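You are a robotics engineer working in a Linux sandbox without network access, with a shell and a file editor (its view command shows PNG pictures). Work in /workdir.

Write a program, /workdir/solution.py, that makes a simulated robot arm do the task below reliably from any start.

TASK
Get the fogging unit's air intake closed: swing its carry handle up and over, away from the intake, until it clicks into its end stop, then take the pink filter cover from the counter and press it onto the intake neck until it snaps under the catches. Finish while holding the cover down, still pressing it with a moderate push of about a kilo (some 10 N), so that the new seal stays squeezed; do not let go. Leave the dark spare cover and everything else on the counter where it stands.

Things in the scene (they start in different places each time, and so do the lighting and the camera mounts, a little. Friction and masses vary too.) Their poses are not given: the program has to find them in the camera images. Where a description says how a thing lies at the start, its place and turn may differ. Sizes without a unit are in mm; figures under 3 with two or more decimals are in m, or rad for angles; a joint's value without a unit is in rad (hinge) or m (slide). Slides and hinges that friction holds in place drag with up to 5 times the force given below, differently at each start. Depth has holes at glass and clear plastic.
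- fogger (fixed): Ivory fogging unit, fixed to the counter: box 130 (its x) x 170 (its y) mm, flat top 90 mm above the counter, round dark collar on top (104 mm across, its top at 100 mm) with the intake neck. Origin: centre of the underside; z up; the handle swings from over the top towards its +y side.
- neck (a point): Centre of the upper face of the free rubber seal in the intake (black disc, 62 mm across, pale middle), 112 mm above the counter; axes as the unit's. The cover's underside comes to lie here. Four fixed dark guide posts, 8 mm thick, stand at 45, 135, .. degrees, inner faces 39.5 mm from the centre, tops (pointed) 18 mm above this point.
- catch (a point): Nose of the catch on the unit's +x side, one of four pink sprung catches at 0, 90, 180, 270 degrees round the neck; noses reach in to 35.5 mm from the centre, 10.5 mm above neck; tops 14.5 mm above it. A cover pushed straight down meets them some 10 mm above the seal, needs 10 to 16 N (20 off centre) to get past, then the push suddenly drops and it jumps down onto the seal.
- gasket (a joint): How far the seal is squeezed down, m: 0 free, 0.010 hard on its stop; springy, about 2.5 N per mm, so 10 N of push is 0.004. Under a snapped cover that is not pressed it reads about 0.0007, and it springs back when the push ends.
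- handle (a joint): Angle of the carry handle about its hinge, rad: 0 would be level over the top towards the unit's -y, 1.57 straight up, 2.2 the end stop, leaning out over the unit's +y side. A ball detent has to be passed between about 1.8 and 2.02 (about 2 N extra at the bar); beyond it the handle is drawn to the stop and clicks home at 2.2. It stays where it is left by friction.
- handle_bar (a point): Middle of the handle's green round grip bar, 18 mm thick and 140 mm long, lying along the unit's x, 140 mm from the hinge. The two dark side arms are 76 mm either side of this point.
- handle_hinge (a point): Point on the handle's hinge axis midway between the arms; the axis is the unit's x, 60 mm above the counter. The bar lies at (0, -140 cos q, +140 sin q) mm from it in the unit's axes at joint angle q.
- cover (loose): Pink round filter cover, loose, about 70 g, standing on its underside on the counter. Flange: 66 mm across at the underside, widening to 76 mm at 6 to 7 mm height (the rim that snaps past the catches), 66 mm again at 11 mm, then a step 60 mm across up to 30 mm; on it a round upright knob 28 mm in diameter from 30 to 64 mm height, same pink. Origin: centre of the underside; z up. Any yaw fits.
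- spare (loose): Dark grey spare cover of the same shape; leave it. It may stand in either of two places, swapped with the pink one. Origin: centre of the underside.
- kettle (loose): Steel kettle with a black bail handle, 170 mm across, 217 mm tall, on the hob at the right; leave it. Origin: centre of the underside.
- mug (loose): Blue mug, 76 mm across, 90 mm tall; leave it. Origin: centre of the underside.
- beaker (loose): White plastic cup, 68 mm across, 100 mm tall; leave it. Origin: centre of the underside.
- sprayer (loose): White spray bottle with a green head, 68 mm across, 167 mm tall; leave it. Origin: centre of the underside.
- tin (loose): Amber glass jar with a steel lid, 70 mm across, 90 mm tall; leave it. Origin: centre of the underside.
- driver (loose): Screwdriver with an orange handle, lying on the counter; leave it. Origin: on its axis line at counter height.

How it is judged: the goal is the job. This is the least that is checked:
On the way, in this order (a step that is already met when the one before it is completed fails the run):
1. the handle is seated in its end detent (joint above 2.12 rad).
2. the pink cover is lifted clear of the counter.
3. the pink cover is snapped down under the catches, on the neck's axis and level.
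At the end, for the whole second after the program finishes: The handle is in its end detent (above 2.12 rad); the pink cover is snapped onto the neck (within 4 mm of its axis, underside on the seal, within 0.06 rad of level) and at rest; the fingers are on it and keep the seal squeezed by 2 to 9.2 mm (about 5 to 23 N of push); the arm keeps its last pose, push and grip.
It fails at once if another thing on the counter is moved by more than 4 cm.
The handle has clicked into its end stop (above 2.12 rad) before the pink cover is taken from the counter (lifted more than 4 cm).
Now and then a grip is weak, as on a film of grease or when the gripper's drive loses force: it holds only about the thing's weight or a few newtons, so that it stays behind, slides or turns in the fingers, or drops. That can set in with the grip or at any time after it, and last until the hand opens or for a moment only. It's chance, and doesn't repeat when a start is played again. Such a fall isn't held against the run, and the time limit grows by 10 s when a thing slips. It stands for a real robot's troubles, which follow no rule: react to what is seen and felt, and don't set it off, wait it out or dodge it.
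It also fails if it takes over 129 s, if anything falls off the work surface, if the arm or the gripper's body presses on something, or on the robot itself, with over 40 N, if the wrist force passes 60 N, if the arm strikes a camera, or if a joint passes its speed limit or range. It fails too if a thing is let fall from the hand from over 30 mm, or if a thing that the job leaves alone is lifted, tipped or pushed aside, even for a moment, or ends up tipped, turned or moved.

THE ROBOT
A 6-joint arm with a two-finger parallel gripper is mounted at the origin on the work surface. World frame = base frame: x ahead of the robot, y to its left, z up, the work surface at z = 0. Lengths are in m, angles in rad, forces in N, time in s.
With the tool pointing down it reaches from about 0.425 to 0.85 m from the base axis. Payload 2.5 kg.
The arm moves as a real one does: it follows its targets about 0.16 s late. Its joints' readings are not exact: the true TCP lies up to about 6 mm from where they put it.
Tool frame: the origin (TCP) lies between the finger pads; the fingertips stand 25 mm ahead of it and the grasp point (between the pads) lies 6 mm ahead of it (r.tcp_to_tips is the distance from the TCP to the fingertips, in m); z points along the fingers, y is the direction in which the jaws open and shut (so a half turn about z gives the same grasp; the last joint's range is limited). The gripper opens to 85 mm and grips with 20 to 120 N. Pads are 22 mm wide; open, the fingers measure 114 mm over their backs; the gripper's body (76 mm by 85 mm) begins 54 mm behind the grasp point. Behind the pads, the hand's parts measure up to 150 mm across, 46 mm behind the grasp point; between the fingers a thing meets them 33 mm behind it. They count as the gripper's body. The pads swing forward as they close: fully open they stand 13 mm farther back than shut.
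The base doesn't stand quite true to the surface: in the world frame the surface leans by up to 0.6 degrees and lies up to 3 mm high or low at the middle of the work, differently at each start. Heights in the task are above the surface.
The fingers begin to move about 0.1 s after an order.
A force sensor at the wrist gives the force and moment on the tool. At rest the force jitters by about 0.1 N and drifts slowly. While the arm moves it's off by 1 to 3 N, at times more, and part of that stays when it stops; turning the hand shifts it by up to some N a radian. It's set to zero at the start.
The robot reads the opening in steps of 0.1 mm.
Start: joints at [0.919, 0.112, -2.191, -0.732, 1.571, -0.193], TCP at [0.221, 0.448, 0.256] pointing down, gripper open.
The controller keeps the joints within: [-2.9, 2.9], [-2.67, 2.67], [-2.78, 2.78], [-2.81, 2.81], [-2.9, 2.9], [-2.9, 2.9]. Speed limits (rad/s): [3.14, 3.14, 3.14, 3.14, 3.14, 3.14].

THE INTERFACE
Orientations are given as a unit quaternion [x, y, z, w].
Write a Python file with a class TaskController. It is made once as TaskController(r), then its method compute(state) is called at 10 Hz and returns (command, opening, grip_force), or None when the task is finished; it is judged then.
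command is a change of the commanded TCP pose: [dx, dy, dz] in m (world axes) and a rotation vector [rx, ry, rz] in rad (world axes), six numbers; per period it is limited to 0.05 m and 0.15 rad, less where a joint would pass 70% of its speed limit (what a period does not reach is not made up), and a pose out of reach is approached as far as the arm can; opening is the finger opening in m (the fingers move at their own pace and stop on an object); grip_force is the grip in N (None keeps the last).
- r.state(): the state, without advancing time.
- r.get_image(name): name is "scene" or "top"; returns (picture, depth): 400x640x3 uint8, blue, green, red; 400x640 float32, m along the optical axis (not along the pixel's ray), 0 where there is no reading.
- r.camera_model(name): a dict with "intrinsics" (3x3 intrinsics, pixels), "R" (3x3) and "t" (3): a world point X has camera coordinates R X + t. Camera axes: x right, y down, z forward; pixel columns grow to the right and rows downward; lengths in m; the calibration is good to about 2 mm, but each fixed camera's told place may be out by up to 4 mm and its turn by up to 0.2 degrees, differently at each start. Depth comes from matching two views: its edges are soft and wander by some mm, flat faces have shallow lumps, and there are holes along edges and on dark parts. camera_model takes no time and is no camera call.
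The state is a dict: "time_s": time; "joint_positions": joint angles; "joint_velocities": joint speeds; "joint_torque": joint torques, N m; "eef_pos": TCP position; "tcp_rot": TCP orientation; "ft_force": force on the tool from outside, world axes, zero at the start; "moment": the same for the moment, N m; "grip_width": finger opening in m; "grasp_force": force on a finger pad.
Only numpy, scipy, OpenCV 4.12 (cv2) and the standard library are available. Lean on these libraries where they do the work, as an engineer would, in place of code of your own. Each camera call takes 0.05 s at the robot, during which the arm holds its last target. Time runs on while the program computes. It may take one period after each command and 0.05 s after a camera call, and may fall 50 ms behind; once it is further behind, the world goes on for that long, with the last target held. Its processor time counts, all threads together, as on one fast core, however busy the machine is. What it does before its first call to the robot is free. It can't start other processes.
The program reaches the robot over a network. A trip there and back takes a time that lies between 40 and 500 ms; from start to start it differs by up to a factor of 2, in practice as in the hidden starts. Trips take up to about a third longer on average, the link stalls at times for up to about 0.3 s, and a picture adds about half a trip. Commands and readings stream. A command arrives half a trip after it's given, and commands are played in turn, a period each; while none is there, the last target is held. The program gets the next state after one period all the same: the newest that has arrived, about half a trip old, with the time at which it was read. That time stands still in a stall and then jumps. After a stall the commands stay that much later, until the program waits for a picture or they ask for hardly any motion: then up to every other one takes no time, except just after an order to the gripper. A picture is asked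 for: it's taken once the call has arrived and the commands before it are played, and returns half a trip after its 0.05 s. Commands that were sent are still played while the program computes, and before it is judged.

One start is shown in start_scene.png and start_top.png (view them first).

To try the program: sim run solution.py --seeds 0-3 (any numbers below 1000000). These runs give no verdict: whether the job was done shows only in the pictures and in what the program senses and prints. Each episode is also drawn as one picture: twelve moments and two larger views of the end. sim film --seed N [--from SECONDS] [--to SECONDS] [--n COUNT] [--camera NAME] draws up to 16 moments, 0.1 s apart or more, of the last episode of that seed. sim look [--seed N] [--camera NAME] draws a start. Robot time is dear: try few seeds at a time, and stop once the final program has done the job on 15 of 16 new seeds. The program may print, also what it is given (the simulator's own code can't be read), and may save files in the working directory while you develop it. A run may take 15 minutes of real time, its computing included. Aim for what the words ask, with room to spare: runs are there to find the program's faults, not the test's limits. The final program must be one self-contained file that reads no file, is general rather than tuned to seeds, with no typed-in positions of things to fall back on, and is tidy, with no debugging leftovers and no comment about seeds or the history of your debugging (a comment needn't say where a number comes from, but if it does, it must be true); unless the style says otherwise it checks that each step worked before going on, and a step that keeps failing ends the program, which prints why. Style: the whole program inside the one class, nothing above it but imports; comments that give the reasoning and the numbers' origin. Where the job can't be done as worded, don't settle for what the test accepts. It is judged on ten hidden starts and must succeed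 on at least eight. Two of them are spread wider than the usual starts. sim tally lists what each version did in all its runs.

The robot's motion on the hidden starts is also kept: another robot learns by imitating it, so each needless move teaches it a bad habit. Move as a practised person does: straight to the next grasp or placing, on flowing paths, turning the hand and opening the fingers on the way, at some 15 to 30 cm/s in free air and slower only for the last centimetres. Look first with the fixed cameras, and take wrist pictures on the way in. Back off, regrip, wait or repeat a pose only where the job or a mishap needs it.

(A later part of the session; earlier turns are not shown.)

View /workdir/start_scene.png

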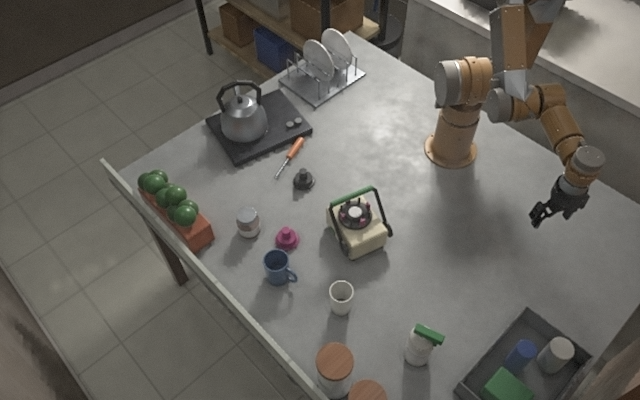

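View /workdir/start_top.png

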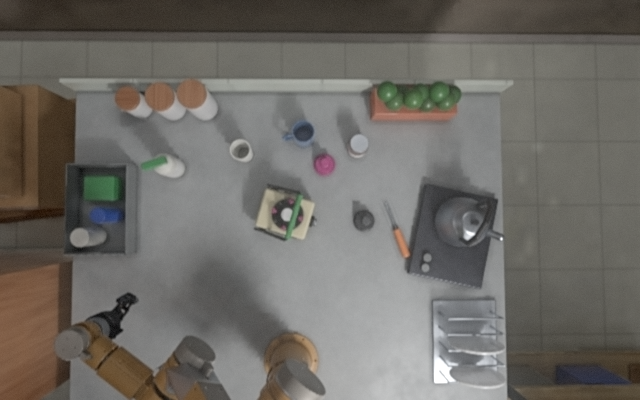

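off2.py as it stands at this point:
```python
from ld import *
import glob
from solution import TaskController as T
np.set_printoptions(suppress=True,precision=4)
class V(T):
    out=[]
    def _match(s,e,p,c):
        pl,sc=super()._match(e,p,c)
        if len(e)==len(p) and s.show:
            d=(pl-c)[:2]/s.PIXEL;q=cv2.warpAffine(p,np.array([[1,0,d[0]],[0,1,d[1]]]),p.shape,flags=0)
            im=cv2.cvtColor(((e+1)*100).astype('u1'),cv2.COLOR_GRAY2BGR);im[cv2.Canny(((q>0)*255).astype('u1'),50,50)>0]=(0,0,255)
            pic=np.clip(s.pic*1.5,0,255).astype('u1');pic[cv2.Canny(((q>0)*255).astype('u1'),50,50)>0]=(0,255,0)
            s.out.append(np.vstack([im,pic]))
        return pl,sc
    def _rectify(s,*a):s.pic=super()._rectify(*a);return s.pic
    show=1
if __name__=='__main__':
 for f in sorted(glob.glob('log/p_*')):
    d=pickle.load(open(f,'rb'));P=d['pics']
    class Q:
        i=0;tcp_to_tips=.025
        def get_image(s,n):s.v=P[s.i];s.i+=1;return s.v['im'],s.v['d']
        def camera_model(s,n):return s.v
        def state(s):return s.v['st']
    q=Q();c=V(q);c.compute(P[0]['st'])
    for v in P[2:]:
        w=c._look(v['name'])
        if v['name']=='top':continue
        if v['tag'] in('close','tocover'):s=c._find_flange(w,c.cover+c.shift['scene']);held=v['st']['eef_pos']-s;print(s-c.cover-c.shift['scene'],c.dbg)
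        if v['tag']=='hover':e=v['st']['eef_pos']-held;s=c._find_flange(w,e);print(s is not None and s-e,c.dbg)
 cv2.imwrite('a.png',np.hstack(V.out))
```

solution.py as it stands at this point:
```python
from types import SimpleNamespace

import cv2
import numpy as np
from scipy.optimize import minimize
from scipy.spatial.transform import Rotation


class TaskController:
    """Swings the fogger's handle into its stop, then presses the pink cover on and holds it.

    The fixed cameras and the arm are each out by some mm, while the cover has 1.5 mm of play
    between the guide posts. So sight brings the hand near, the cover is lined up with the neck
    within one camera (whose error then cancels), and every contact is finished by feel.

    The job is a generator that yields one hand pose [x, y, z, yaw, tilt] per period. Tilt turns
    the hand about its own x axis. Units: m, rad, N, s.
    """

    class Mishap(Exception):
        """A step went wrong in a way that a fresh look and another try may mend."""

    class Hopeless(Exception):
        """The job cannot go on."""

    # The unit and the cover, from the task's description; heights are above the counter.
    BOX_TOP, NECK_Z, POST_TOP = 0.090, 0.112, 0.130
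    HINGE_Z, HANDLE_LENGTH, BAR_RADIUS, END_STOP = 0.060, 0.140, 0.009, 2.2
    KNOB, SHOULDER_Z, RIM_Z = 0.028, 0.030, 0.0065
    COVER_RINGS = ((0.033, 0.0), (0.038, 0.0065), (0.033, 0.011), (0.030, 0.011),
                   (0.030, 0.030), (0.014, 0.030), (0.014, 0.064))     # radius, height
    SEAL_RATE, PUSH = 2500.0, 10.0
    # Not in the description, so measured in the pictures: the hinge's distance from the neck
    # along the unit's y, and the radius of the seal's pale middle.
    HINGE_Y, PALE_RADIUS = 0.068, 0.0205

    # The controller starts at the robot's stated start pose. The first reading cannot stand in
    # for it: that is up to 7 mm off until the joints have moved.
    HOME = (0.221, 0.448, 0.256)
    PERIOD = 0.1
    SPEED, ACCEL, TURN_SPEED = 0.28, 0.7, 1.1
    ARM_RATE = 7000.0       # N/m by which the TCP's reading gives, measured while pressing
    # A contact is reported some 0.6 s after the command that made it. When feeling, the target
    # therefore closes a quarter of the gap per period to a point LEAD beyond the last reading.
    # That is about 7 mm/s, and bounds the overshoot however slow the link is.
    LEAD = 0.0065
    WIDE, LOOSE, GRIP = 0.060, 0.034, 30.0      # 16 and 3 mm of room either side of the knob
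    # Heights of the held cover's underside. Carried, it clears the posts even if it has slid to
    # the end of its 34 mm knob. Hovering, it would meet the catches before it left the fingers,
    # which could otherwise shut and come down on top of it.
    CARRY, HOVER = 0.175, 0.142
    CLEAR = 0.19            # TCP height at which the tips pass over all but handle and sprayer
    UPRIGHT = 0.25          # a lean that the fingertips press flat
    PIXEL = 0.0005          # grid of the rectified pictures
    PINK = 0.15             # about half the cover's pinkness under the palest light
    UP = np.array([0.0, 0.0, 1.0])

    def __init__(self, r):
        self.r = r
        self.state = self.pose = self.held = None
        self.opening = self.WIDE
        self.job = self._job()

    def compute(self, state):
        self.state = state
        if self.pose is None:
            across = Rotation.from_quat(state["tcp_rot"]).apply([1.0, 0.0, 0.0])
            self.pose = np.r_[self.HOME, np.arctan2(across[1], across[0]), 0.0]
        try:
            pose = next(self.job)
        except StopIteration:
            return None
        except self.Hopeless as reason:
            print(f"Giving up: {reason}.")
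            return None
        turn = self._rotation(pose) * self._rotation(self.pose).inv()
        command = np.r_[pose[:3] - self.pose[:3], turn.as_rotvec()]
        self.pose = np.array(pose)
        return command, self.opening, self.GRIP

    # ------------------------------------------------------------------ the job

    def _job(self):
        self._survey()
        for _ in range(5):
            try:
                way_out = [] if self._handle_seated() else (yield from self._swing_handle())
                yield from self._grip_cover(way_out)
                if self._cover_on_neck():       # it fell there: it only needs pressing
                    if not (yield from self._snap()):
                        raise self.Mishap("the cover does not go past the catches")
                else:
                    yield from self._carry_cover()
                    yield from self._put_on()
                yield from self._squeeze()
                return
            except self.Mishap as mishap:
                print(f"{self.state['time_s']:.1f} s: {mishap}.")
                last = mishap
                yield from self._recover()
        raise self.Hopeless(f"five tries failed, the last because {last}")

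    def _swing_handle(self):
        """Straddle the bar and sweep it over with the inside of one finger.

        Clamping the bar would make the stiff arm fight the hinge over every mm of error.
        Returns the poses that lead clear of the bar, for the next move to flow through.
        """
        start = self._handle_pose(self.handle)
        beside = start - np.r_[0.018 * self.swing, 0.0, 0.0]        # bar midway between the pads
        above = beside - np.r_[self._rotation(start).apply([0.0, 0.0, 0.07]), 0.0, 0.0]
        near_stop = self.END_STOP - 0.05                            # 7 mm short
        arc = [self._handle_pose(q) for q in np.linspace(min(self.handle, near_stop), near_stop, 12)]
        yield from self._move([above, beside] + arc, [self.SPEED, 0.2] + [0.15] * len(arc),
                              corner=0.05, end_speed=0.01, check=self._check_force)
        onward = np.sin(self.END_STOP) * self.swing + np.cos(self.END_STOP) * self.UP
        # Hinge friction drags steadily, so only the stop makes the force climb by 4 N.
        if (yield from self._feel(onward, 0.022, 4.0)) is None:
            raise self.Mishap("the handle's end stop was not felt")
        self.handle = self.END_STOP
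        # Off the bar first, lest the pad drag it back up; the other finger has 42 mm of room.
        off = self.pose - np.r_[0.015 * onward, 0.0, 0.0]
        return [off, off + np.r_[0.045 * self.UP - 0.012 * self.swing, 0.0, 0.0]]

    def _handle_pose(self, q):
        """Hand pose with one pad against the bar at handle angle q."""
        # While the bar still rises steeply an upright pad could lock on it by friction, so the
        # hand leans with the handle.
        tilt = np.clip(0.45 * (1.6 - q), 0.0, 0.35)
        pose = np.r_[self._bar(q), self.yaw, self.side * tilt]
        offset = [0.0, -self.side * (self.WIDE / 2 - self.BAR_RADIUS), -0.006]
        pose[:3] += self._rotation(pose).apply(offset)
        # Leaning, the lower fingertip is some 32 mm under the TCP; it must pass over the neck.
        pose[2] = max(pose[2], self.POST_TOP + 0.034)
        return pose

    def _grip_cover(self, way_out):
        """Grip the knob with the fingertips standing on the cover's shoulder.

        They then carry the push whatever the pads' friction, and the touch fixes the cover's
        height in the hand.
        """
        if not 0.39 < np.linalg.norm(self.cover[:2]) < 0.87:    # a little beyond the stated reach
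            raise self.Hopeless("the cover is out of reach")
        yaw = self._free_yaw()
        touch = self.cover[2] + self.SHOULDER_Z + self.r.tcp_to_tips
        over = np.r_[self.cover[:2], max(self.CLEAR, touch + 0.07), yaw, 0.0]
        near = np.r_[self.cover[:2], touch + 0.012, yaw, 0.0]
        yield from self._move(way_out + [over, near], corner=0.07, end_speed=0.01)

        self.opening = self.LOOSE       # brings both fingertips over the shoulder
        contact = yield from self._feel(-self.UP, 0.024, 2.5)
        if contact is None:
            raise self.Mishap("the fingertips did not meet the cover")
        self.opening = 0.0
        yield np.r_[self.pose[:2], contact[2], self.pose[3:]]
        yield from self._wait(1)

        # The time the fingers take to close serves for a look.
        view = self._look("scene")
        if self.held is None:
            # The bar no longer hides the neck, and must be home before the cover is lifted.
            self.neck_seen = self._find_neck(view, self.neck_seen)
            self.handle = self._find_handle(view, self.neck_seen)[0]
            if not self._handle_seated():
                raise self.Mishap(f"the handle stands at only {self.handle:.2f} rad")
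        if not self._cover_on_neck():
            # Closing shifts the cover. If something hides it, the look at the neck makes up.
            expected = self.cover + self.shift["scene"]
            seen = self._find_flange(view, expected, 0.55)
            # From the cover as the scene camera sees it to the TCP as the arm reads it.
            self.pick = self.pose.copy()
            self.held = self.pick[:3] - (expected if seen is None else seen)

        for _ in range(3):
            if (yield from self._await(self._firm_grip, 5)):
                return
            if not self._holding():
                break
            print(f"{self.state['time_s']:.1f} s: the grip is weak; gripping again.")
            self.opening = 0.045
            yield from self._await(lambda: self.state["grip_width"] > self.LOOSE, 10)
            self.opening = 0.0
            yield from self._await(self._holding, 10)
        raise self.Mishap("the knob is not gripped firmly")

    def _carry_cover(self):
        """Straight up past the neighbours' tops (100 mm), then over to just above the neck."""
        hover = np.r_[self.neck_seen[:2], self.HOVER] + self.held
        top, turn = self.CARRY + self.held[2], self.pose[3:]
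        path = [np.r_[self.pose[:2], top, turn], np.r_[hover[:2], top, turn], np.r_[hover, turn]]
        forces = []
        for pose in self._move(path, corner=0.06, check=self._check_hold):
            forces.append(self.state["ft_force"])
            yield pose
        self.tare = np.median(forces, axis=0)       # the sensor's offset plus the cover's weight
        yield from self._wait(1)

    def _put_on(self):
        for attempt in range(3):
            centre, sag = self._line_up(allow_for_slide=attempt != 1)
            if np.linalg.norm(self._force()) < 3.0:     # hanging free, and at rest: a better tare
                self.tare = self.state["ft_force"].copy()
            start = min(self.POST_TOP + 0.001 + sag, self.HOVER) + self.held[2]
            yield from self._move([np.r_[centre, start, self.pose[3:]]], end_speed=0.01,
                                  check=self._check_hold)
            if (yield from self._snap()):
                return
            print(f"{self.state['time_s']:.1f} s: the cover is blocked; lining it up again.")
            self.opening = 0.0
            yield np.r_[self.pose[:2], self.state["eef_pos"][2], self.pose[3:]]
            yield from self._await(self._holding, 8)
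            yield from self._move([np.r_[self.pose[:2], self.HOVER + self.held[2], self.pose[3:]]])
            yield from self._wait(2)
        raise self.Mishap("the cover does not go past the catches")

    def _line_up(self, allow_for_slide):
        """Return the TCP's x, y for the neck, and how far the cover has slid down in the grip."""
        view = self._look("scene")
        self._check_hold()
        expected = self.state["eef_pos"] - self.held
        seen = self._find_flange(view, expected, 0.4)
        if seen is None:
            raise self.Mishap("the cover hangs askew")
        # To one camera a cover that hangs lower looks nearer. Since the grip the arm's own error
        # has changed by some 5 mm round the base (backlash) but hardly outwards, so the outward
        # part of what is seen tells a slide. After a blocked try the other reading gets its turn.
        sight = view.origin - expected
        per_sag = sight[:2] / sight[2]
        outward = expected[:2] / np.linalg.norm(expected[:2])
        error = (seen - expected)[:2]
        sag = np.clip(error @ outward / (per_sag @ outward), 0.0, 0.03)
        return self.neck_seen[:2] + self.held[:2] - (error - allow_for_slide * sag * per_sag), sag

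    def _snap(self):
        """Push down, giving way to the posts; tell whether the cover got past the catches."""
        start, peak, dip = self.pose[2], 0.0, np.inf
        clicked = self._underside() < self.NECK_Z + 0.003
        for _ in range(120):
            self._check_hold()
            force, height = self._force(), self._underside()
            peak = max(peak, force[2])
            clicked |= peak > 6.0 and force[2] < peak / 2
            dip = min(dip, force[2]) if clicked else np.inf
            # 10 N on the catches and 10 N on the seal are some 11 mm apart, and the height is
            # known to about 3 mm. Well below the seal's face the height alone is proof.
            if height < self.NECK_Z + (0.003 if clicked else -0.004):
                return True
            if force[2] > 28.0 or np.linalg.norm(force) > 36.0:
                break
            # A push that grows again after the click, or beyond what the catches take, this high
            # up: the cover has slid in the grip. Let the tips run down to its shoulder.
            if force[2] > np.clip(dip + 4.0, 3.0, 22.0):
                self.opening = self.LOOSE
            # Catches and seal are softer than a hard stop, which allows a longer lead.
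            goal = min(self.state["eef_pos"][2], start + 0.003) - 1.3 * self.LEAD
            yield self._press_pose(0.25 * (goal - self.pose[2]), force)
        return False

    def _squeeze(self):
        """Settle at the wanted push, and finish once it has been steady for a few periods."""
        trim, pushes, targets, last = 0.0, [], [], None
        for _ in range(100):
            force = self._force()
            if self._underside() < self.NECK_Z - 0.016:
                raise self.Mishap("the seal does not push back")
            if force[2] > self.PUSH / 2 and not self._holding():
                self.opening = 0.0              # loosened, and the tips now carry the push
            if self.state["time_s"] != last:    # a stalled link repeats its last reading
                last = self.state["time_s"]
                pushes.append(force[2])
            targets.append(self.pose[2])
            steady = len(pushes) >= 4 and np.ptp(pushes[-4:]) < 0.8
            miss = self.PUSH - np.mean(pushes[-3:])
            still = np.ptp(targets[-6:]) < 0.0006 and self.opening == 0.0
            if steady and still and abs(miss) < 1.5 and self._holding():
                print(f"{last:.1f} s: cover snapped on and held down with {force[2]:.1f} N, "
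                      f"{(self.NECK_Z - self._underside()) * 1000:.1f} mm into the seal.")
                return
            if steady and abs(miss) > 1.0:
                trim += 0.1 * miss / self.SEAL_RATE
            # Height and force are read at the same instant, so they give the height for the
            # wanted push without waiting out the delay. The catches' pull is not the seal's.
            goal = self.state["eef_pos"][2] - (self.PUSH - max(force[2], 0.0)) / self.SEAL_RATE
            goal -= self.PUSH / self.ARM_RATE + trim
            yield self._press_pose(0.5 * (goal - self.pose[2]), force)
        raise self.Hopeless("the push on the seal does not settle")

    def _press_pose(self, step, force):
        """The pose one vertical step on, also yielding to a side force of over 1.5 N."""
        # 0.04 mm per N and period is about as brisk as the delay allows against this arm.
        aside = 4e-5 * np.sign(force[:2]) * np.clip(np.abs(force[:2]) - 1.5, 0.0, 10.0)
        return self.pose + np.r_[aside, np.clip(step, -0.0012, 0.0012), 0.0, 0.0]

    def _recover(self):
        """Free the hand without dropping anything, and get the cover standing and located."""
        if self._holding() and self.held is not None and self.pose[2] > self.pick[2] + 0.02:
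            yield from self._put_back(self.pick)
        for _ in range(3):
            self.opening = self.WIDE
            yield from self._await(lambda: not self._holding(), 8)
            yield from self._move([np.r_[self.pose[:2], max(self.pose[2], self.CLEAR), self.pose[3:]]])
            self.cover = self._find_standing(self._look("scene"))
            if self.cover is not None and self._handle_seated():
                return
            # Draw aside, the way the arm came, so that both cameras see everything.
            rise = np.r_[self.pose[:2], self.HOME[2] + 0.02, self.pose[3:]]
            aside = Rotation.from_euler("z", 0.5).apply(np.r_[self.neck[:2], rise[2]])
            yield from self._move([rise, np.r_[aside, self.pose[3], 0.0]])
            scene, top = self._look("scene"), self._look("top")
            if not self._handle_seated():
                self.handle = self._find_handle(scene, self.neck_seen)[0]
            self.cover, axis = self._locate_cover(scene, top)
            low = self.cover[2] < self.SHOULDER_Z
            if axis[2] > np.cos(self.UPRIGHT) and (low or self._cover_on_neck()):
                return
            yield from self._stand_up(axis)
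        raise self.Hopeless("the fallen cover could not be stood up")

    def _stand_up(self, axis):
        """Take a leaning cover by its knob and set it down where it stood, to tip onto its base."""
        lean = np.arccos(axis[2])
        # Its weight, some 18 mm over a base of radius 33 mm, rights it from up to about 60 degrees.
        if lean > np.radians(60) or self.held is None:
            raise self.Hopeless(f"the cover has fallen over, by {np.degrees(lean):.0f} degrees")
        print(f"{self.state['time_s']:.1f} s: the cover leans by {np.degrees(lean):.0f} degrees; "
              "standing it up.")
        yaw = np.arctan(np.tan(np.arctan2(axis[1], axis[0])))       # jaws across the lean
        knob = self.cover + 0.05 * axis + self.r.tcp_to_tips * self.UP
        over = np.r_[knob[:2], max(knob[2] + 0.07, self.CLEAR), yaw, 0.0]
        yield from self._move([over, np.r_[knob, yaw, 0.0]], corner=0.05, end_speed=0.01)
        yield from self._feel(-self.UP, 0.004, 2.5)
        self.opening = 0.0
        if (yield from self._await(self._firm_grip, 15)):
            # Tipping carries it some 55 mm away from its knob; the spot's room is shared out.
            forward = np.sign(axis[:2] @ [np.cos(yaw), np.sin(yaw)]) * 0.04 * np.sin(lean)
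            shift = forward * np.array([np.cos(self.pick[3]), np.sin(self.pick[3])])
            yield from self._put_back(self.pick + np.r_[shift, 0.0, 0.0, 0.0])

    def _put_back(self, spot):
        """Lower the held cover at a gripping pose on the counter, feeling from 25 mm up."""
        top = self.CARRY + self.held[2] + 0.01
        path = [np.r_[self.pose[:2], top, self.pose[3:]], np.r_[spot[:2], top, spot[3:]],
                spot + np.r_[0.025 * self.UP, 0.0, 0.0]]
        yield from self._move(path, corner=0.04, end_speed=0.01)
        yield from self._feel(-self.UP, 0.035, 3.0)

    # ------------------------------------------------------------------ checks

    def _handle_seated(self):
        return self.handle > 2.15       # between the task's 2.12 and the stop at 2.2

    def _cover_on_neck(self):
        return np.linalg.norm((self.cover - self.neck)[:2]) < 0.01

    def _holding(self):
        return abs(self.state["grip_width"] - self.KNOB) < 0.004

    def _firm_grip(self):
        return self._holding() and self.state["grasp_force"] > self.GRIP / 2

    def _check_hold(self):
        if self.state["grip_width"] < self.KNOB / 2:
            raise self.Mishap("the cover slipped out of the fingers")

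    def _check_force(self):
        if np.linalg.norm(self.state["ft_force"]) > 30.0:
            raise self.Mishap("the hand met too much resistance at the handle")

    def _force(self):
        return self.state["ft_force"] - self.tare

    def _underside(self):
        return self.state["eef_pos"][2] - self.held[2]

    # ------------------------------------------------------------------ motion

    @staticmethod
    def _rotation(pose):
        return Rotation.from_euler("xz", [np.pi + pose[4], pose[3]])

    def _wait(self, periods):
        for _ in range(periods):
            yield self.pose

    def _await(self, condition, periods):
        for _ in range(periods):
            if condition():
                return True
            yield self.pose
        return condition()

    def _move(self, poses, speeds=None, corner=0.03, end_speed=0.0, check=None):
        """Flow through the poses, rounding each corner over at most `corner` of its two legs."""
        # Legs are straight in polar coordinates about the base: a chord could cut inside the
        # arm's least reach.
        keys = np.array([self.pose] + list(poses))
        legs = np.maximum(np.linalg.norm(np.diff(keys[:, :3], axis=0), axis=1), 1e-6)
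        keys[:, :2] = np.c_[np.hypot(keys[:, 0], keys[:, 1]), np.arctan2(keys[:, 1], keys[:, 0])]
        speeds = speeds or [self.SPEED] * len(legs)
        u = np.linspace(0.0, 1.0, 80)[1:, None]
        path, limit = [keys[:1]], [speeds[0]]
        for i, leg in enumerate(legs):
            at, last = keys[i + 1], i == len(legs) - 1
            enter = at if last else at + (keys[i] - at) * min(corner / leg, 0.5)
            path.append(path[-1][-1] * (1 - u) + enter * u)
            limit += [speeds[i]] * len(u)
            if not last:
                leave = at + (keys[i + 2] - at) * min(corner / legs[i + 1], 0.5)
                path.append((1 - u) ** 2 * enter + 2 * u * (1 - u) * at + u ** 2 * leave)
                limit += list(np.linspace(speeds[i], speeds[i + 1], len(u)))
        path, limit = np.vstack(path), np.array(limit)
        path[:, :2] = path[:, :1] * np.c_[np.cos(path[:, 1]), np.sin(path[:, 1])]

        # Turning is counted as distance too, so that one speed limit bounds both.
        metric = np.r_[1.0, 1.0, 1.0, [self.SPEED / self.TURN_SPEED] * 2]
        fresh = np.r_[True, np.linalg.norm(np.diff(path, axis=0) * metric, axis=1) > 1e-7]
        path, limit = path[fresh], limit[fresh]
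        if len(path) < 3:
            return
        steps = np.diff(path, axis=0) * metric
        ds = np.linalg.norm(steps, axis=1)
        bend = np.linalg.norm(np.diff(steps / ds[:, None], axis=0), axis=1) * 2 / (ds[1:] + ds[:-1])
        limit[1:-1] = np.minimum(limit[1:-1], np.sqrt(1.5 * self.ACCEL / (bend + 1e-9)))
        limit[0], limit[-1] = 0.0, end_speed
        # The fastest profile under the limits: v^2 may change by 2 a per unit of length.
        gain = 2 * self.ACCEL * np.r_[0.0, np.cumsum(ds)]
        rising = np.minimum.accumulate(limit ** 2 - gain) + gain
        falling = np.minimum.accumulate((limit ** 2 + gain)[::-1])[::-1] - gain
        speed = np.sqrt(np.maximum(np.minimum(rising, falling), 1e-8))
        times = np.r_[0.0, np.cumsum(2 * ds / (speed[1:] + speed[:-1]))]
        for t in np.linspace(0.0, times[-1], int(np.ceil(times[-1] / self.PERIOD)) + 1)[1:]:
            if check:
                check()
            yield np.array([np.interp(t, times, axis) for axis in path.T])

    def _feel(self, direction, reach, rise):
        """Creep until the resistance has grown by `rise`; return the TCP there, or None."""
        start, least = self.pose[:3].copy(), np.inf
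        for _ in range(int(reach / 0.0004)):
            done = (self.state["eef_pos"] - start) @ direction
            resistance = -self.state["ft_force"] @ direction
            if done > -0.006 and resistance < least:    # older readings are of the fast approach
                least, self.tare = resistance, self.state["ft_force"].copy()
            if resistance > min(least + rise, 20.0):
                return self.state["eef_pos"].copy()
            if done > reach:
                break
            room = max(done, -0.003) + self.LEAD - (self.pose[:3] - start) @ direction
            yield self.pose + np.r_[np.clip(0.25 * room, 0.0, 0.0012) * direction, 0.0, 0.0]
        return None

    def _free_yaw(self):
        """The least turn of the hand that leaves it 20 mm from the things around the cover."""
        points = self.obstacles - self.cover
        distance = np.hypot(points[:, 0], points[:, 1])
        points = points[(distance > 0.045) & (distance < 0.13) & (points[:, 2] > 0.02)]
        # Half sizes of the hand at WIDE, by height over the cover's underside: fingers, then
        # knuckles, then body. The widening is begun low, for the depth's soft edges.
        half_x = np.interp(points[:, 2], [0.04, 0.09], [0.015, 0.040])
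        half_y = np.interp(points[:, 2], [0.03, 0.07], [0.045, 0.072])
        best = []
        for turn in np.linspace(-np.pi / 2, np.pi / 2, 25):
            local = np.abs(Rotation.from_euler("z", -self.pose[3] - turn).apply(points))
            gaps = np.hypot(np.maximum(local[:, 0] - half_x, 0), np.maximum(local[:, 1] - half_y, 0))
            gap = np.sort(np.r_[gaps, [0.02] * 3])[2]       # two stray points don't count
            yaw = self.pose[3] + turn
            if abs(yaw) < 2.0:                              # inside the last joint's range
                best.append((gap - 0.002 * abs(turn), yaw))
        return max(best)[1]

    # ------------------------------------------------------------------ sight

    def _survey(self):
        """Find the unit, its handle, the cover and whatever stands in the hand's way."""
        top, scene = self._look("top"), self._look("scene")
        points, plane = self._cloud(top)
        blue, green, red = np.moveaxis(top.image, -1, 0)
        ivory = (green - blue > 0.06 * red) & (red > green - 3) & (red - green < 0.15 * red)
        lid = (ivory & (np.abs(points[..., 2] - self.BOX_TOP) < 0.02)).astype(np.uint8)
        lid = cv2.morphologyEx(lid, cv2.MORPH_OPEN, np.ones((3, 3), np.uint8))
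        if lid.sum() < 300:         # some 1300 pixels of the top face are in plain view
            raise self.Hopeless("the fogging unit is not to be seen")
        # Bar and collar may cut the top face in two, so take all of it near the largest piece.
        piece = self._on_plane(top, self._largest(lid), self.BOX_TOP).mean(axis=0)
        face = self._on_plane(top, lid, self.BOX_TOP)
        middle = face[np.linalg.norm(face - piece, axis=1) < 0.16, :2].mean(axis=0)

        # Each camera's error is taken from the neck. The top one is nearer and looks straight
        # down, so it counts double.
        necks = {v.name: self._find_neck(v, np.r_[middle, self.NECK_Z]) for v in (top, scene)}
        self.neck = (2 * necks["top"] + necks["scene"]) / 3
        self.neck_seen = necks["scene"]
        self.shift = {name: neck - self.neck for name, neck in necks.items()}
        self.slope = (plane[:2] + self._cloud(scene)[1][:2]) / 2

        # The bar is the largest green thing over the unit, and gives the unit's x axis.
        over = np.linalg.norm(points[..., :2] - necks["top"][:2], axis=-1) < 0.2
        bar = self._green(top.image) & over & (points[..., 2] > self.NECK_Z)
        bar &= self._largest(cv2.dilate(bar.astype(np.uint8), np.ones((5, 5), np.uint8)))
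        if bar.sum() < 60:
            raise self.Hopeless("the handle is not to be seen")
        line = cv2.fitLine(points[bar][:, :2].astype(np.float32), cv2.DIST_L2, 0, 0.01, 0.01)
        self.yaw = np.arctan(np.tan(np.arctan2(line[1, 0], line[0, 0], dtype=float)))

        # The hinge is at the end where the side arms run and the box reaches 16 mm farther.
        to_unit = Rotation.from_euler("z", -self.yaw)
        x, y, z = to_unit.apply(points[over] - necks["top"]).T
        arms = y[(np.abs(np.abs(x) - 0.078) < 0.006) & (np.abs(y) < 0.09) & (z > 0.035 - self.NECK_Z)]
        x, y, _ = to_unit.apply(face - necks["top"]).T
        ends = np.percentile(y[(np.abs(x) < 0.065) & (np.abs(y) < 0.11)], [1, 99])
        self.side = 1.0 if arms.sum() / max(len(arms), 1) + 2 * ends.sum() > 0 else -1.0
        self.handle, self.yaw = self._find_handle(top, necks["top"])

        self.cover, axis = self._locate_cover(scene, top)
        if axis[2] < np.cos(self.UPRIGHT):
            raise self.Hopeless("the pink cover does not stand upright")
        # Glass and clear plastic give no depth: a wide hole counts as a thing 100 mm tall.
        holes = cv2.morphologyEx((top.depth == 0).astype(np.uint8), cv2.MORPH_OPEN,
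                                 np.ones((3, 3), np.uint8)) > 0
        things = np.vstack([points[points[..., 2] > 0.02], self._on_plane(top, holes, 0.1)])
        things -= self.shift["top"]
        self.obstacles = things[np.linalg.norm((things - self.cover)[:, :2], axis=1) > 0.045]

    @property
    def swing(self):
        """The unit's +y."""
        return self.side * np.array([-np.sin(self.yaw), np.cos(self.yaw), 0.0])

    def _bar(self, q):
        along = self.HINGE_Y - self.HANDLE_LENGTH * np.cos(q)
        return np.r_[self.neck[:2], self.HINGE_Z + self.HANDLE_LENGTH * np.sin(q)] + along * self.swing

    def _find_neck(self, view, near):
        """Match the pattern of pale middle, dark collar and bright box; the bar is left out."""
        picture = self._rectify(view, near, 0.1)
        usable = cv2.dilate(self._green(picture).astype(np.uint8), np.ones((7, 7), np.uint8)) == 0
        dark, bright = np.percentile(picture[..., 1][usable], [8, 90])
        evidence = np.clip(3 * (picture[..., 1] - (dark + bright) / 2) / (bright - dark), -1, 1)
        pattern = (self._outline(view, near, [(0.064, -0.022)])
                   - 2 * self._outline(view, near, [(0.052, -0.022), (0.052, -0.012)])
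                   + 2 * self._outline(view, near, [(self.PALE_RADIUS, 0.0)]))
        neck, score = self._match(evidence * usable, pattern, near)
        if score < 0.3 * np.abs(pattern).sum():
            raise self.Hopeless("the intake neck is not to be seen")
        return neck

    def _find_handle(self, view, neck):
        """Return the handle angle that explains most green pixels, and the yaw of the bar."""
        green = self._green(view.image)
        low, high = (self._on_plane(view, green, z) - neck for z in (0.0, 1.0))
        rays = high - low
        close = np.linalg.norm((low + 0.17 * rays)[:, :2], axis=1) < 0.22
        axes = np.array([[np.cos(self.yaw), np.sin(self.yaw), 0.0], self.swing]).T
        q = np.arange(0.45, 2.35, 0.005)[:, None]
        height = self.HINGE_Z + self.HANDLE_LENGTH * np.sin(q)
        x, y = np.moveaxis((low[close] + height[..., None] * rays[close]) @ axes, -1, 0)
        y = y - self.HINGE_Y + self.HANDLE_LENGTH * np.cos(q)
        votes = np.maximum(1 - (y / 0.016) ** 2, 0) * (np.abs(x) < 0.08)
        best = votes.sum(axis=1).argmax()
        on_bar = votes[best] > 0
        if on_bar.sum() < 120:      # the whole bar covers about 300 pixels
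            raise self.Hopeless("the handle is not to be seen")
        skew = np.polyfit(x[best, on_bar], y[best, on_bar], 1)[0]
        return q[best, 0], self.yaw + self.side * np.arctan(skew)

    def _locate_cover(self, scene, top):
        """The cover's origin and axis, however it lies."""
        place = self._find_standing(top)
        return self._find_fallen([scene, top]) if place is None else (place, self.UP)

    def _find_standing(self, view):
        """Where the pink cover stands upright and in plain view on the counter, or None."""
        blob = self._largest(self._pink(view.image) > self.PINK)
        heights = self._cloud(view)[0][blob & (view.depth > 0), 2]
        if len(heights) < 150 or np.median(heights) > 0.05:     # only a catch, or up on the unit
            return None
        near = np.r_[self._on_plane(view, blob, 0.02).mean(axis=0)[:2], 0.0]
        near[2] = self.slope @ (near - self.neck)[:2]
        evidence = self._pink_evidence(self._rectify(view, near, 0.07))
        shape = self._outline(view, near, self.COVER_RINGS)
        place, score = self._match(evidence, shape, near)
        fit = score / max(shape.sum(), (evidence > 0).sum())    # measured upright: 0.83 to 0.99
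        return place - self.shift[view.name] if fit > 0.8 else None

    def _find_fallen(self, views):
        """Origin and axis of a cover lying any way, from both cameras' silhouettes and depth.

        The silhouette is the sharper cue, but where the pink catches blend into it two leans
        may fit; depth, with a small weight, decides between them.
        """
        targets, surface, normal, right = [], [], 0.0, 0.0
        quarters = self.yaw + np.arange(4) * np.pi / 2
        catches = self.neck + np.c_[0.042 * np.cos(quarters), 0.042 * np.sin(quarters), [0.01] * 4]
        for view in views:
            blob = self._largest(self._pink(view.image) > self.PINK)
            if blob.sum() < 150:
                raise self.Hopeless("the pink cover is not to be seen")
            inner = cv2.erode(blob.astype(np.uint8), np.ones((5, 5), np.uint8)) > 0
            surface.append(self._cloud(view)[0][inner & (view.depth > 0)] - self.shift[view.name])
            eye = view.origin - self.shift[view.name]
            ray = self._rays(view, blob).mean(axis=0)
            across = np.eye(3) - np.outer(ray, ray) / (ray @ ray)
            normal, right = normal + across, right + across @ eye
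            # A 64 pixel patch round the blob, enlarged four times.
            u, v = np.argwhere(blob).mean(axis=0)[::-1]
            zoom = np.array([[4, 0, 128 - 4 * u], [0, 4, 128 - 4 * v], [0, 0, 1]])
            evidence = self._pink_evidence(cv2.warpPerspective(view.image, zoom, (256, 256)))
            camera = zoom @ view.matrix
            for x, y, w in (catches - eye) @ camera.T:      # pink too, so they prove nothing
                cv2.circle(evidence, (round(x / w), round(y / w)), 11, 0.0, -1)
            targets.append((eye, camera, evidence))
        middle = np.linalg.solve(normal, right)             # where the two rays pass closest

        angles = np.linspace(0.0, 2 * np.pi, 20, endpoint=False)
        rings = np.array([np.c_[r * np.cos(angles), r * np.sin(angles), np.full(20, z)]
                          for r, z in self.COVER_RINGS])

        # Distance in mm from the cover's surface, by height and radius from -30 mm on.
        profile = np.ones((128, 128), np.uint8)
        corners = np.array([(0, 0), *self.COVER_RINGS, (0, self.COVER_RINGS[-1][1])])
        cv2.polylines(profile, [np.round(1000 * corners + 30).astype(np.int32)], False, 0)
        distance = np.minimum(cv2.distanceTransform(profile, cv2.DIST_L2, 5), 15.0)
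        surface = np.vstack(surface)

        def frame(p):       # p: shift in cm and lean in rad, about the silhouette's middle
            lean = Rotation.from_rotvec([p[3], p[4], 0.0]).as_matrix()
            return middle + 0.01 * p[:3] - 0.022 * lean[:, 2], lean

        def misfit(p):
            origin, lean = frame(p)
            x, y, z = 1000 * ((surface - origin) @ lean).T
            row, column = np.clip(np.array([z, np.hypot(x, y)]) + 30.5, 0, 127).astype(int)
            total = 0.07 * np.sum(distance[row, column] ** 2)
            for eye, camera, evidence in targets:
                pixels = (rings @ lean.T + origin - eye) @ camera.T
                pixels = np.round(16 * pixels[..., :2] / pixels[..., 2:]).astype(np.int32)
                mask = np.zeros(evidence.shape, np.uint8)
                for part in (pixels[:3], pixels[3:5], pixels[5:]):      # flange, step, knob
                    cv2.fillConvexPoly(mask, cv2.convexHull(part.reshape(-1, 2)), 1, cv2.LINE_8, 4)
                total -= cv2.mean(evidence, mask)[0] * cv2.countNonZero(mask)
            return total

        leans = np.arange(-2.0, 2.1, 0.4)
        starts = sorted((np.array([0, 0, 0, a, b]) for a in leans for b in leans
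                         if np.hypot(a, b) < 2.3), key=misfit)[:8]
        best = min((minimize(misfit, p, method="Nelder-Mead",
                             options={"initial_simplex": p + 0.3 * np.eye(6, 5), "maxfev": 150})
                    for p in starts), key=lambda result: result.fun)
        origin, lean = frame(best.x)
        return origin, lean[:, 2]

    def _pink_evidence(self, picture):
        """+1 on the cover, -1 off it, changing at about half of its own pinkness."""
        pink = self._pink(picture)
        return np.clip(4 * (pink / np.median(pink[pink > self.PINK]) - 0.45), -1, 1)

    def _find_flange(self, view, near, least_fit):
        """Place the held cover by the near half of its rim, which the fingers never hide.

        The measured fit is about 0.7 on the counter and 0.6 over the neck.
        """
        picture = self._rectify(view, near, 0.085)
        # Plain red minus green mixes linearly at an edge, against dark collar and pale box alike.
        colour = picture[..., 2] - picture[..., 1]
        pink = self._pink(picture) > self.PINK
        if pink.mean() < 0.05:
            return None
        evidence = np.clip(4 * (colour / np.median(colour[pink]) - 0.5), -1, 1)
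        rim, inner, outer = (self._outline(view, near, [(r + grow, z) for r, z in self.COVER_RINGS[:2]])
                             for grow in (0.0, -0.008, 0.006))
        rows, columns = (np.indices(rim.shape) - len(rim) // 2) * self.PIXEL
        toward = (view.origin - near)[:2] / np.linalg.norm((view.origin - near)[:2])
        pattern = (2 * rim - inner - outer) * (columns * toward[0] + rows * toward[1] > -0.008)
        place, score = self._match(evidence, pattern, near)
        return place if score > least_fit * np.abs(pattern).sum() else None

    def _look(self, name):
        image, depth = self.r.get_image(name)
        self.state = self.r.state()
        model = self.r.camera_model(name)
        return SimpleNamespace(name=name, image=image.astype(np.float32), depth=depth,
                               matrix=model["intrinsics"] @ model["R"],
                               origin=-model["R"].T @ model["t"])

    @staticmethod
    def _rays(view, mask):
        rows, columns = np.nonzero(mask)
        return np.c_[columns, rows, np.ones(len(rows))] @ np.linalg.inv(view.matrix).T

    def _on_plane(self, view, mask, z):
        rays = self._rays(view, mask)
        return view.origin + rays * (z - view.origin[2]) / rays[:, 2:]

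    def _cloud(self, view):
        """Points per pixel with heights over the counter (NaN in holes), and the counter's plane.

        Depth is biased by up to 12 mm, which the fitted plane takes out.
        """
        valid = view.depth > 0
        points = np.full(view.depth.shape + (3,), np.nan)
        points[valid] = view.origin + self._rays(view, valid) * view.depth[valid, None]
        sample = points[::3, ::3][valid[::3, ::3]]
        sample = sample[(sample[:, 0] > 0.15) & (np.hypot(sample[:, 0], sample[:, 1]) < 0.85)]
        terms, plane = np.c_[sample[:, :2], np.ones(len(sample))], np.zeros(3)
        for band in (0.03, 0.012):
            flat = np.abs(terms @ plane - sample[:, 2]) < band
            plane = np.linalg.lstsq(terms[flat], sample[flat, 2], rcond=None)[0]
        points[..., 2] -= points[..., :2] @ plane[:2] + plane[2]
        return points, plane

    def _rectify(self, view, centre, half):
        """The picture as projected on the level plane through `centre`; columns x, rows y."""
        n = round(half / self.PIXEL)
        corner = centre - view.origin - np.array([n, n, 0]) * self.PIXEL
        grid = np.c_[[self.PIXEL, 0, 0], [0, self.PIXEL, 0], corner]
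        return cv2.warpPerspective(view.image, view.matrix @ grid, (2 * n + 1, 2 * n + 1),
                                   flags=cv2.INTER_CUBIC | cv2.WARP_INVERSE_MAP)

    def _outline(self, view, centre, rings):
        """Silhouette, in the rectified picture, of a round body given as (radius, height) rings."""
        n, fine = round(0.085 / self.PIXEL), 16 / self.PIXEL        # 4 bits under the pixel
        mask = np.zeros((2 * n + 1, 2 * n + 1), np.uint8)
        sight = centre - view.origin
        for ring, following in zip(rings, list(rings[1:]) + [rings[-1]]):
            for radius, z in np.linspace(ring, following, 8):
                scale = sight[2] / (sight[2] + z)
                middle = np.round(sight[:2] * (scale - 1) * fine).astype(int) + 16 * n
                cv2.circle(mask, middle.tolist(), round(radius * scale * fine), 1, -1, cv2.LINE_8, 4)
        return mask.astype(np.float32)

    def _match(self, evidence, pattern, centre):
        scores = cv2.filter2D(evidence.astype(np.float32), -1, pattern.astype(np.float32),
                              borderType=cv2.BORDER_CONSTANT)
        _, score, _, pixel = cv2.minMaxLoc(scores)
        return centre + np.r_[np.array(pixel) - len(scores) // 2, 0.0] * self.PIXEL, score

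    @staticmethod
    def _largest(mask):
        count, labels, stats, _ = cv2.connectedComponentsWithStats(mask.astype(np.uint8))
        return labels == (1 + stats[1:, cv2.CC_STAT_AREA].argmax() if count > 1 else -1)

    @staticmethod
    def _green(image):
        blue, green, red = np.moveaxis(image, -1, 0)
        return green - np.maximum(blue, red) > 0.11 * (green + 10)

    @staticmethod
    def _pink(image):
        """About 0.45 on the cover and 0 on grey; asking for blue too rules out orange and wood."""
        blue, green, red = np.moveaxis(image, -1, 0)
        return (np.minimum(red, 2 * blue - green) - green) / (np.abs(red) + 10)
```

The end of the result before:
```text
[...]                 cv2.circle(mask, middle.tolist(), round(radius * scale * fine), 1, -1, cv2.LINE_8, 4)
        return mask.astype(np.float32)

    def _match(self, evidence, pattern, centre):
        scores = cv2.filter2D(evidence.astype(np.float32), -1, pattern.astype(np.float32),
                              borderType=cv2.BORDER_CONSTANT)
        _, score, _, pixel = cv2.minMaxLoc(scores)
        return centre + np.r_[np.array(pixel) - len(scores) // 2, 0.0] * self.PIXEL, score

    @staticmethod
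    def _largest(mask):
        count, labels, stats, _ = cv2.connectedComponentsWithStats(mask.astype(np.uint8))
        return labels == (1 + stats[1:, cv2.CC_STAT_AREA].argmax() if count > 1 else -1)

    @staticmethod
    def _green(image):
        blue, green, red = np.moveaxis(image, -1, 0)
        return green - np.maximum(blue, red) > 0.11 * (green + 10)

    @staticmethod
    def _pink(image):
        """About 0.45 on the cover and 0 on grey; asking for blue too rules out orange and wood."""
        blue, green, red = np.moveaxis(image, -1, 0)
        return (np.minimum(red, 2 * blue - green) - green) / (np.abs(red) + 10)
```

```bash
cd /workdir; cat > off6.py <<'E'
import pickle,sys,cv2,numpy as np
from off2 import V
out=[]
for f in sys.argv[1:]:
    P=pickle.load(open(f,'rb'))['pics']
    class Q:
        i=0;tcp_to_tips=.025
        def get_image(s,n):s.v=P[s.i];s.i+=1;return s.v['im'],s.v['d']
        def camera_model(s,n):return s.v
        def state(s):return s.v['st']
    q=Q();c=V(q);c.show=0;c.compute(P[0]['st']);c.show=1;q.i=3 if '0.549' not in f else len(P)-1
    v=c._look('scene');e=np.r_[c.neck_seen[:2],.143];print((c._find_flange(v,e,.3)-e)*1e3)
cv2.imwrite('a.png',np.hstack(V.out))
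E
python3 off6.py log/r_0.516_0.050.pkl log/r_0.517_0.031.pkl log/r_0.549_0.080.pkl
```

View /workdir/a.png

```text
[-3.5 -1.5  0. ]
[-7.  0.  0.]
[-3.  -1.5  0. ]
```

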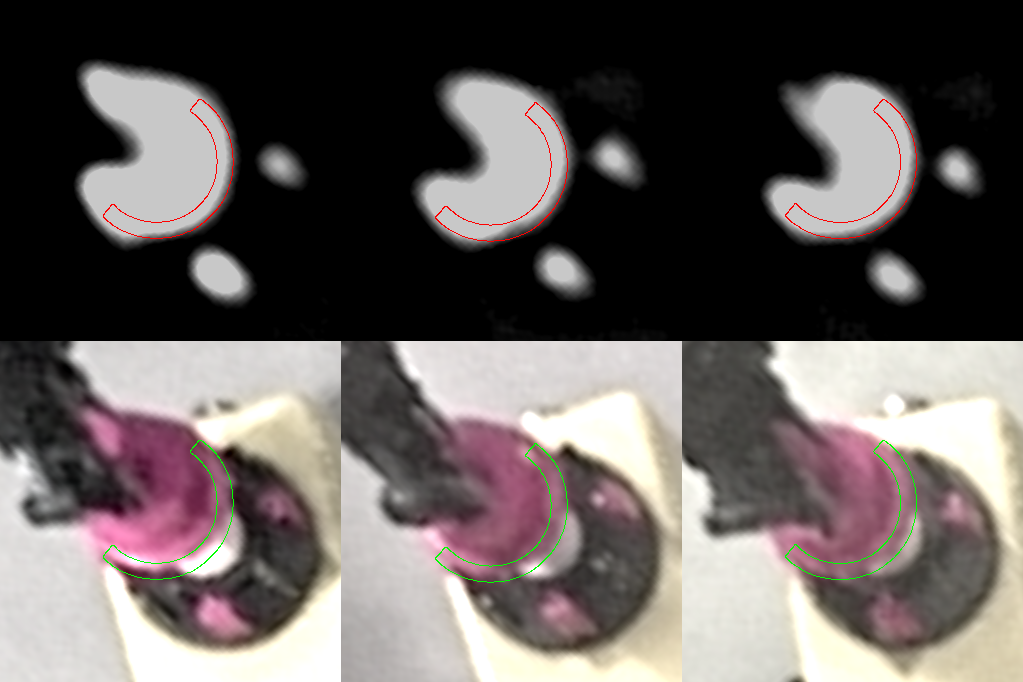

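```bash
cd /workdir; cat ed0.py - > ed.py <<'E'
between("        quarters = self.yaw","        for view in views:\n            blob","")
rep("(catches - eye) @ camera.T:      # pink too","(self._catches() - eye) @ camera.T:      # pink too")
rep("    def _find_neck(",'''    def _catches(self):
        """The middles of the four catches, as they show in the pictures."""
        angles = self.yaw + np.arange(4) * np.pi / 2
        return self.neck + np.c_[0.042 * np.cos(angles), 0.042 * np.sin(angles), [0.01] * 4]

    def _find_neck(''')
rep('''        rim, inner, outer =''','''        for ray in self._catches() + self.shift[view.name] - view.origin:   # pink, but not rim
            spot = view.origin + ray * (near[2] - view.origin[2]) / ray[2] - near
            pixel = np.round(spot[:2] / self.PIXEL).astype(int) + len(evidence) // 2
            cv2.circle(evidence, pixel.tolist(), round(0.013 / self.PIXEL), 0.0, -1)
        rim, inner, outer =''')
rep("KNOB, SHOULDER_Z, RIM_Z = 0.028, 0.030, 0.0065","KNOB, SHOULDER_Z = 0.028, 0.030")
rep("About 0.45 on the cover and 0 on grey; asking for blue too rules out orange and wood.","0.3 to 0.45 on the cover, 0 on grey; asking for blue too rules out orange and wood.")
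rep('''        self.state = self.pose = self.held = None
        self.opening = self.WIDE
''','''        self.state = self.pose = None       # the latest reading; the commanded pose
        self.opening = self.WIDE
        self.tare = np.zeros(3)             # the wrist force when nothing is touched
        self.neck = self.neck_seen = None   # best estimate; as the scene camera sees it
        self.shift = None                   # per camera, seen place less best estimate
        self.yaw = self.side = None         # the unit's x axis; +-1 for the way its +y points
        self.handle = self.cover = None     # handle angle; the cover's origin
        self.slope = self.obstacles = None  # the counter's lean; points of things standing on it
        self.pick = self.held = None        # pose of the last grip; cover-to-TCP offset in it
''')
open('solution.py','w').write(s)
E
python3 ed.py; cat >> off2.py <<'E'
_m=V._match
def m(s,e,p,c):
    o=_m(s,e,p,c)
    if s.show:print('fit %.2f'%(o[1]/abs(p).sum()))
    return o
V._match=m
E
python3 off6.py log/r_0.516_0.050.pkl log/r_0.517_0.031.pkl log/r_0.549_0.080.pkl; cat solution.py wrap.py > dev.py; sim run dev.py --seeds 12-17
```

```text
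fit 0.60
[-3. -2.  0.]
fit 0.55
[-6. -1.  0.]
fit 0.60
[-2.5 -2.   0. ]
seed 12: ran (22.72 s, 0.17 s of it while the program computed)
  peaks (forces smoothed over 0.04 s; joint_speed as a share of its limit): {'wrist_N': 19.77, 'joint_speed': 0.24}
  printed:
    neck [512.2  87.9 112. ] shift [ 1.  -1.3  0. ] yaw -0.23 q 0.86 cover [ 621.3 -282.4    3.1] lag 0.7833
    feel [ 0.2  0.8 -0.6] 6.7 t 7.1
    feel [-0. -0. -1.] 8.6 t 12.2
    handle 2.215 grasp shift [4. 5.] yaw -0.23
    sag 0.0 hover corr [ 2.5 -0. ] rest [0.5 0.5 1.5] t 16.1
    21.1 s: cover snapped on and held down with 9.2 N, 3.5 mm into the seal.
    final xy - centre [0.2 1.8] F [-3.2  2.3  9.2] tilt [ 0.4 -0.1]
    log/r_0.512_0.088.pkl
seed 13: ran (22.68 s, 0.17 s of it while the program computed)
  peaks (forces smoothed over 0.04 s; joint_speed as a share of its limit): {'wrist_N': 27.52, 'joint_speed': 0.27}
  printed:
    neck [554.4  78.6 112. ] shift [-5.3 -1.3  0. ] yaw -0.17 q 0.76 cover [ 540.5 -211.2   -0.7] lag 1.1167
    feel [ 0.1  0.8 -0.6] 5.1 t 7.5
    feel [-0. -0. -1.] 8.3 t 12.5
    handle 2.205 grasp shift [5.  7.5] yaw -0.17
    sag 0.0 hover corr [ 4.5 -0.5] rest [ 0.5 -0.   0.9] t 16.4
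    20.9 s: cover snapped on and held down with 10.8 N, 3.9 mm into the seal.
    final xy - centre [1.2 1.2] F [-6.1  2.5 10.8] tilt [ 0.1 -0.2]
    log/r_0.554_0.079.pkl
seed 14: ran (25.04 s, 0.24 s of it while the program computed)
  peaks (forces smoothed over 0.04 s; joint_speed as a share of its limit): {'wrist_N': 27.49, 'joint_speed': 0.29}
  printed:
    neck [550.   30.3 112. ] shift [3. 2. 0.] yaw 0.25 q 0.98 cover [ 494.  -272.9    0.9] lag 0.725
    feel [-0.2  0.8 -0.6] 4.2 t 6.5
    feel [-0. -0. -1.] 9.4 t 11.1
    handle 2.215 grasp shift [-1.  8.] yaw 0.25
    12.6 s: the cover slipped out of the fingers.
    feel [-0. -0. -1.] 9.5 t 16.0
    handle 2.215 grasp shift [0.5 7.5] yaw 0.25
    sag 0.0 hover corr [6. 0.] rest [ 0.4 -0.2  0.8] t 19.6
    23.5 s: cover snapped on and held down with 9.6 N, 3.4 mm into the seal.
    final xy - centre [-1.   1.1] F [-6.7  3.1  9.6] tilt [ 0.2 -0.1]
    log/r_0.550_0.030.pkl
seed 15: ran (21.47 s, 0.17 s of it while the program computed)
  peaks (forces smoothed over 0.04 s; joint_speed as a share of its limit): {'wrist_N': 21.45, 'joint_speed': 0.39}
  printed:
    neck [504.1  35.5 112. ] shift [1.7 2.  0. ] yaw 0.02 q 0.94 cover [ 446.6 -169.2   -1.7] lag 0.8833
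    feel [-0.   0.8 -0.6] 5.7 t 7.0
    feel [-0. -0. -1.] 11.1 t 12.2
    handle 2.205 grasp shift [3. 8.] yaw 0.02
    sag 0.0 hover corr [4.5 0.5] rest [ 0.1 -0.2  0.7] t 15.7
    19.8 s: cover snapped on and held down with 10.4 N, 3.5 mm into the seal.
    final xy - centre [-0.5  1.3] F [-6.   4.4 10.4] tilt [ 0.2 -0. ]
    log/r_0.504_0.035.pkl
seed 16: ran (22.43 s, 0.23 s of it while the program computed)
  peaks (forces smoothed over 0.04 s; joint_speed as a share of its limit): {'wrist_N': 17.38, 'joint_speed': 0.28}
  printed:
    neck [531.9  32.9 112. ] shift [5.  5.7 0. ] yaw -0.11 q 0.98 cover [ 501.2 -279.2    1.5] lag 0.7333
    feel [ 0.1  0.8 -0.6] 10.1 t 7.3
    feel [-0. -0. -1.] 6.7 t 12.0
    handle 2.215 grasp shift [3.  3.5] yaw -0.11
    sag 0.0 hover corr [ 3.5 -0.5] rest [ 0.2 -0.1  1. ] t 15.7
    20.8 s: cover snapped on and held down with 9.3 N, 3.2 mm into the seal.
    final xy - centre [-0.2  2.4] F [-3.1  2.2  9.3] tilt [ 0.4 -0.2]
    log/r_0.532_0.033.pkl
seed 17: ran (21.32 s, 0.22 s of it while the program computed)
  peaks (forces smoothed over 0.04 s; joint_speed as a share of its limit): {'wrist_N': 23.16, 'joint_speed': 0.26}
  printed:
    neck [548.2   9.3 112. ] shift [ 5.7 -3.3  0. ] yaw -0.10 q 0.80 cover [ 540.6 -238.7   -2. ] lag 0.95
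    feel [ 0.1  0.8 -0.6] 3.9 t 7.2
    feel [-0. -0. -1.] 7.0 t 11.7
    handle 2.205 grasp shift [4. 5.] yaw -0.10
    sag 0.0 hover corr [3. 1.] rest [ 0.5 -0.2  1. ] t 15.4
    19.6 s: cover snapped on and held down with 8.8 N, 3.5 mm into the seal.
    final xy - centre [1.3 0.1] F [-3.7  0.9  8.8] tilt [ 0.2 -0.1]
    log/r_0.548_0.009.pkl
seed 12 drawn, picture: /workdir/pics/film_42_12.png
seed 13 drawn, picture: /workdir/pics/film_42_13.png
seed 14 drawn, picture: /workdir/pics/film_42_14.png
seed 15 drawn, picture: /workdir/pics/film_42_15.png
seed 16 drawn, picture: /workdir/pics/film_42_16.png
seed 17 drawn, picture: /workdir/pics/film_42_17.png
6 run
```

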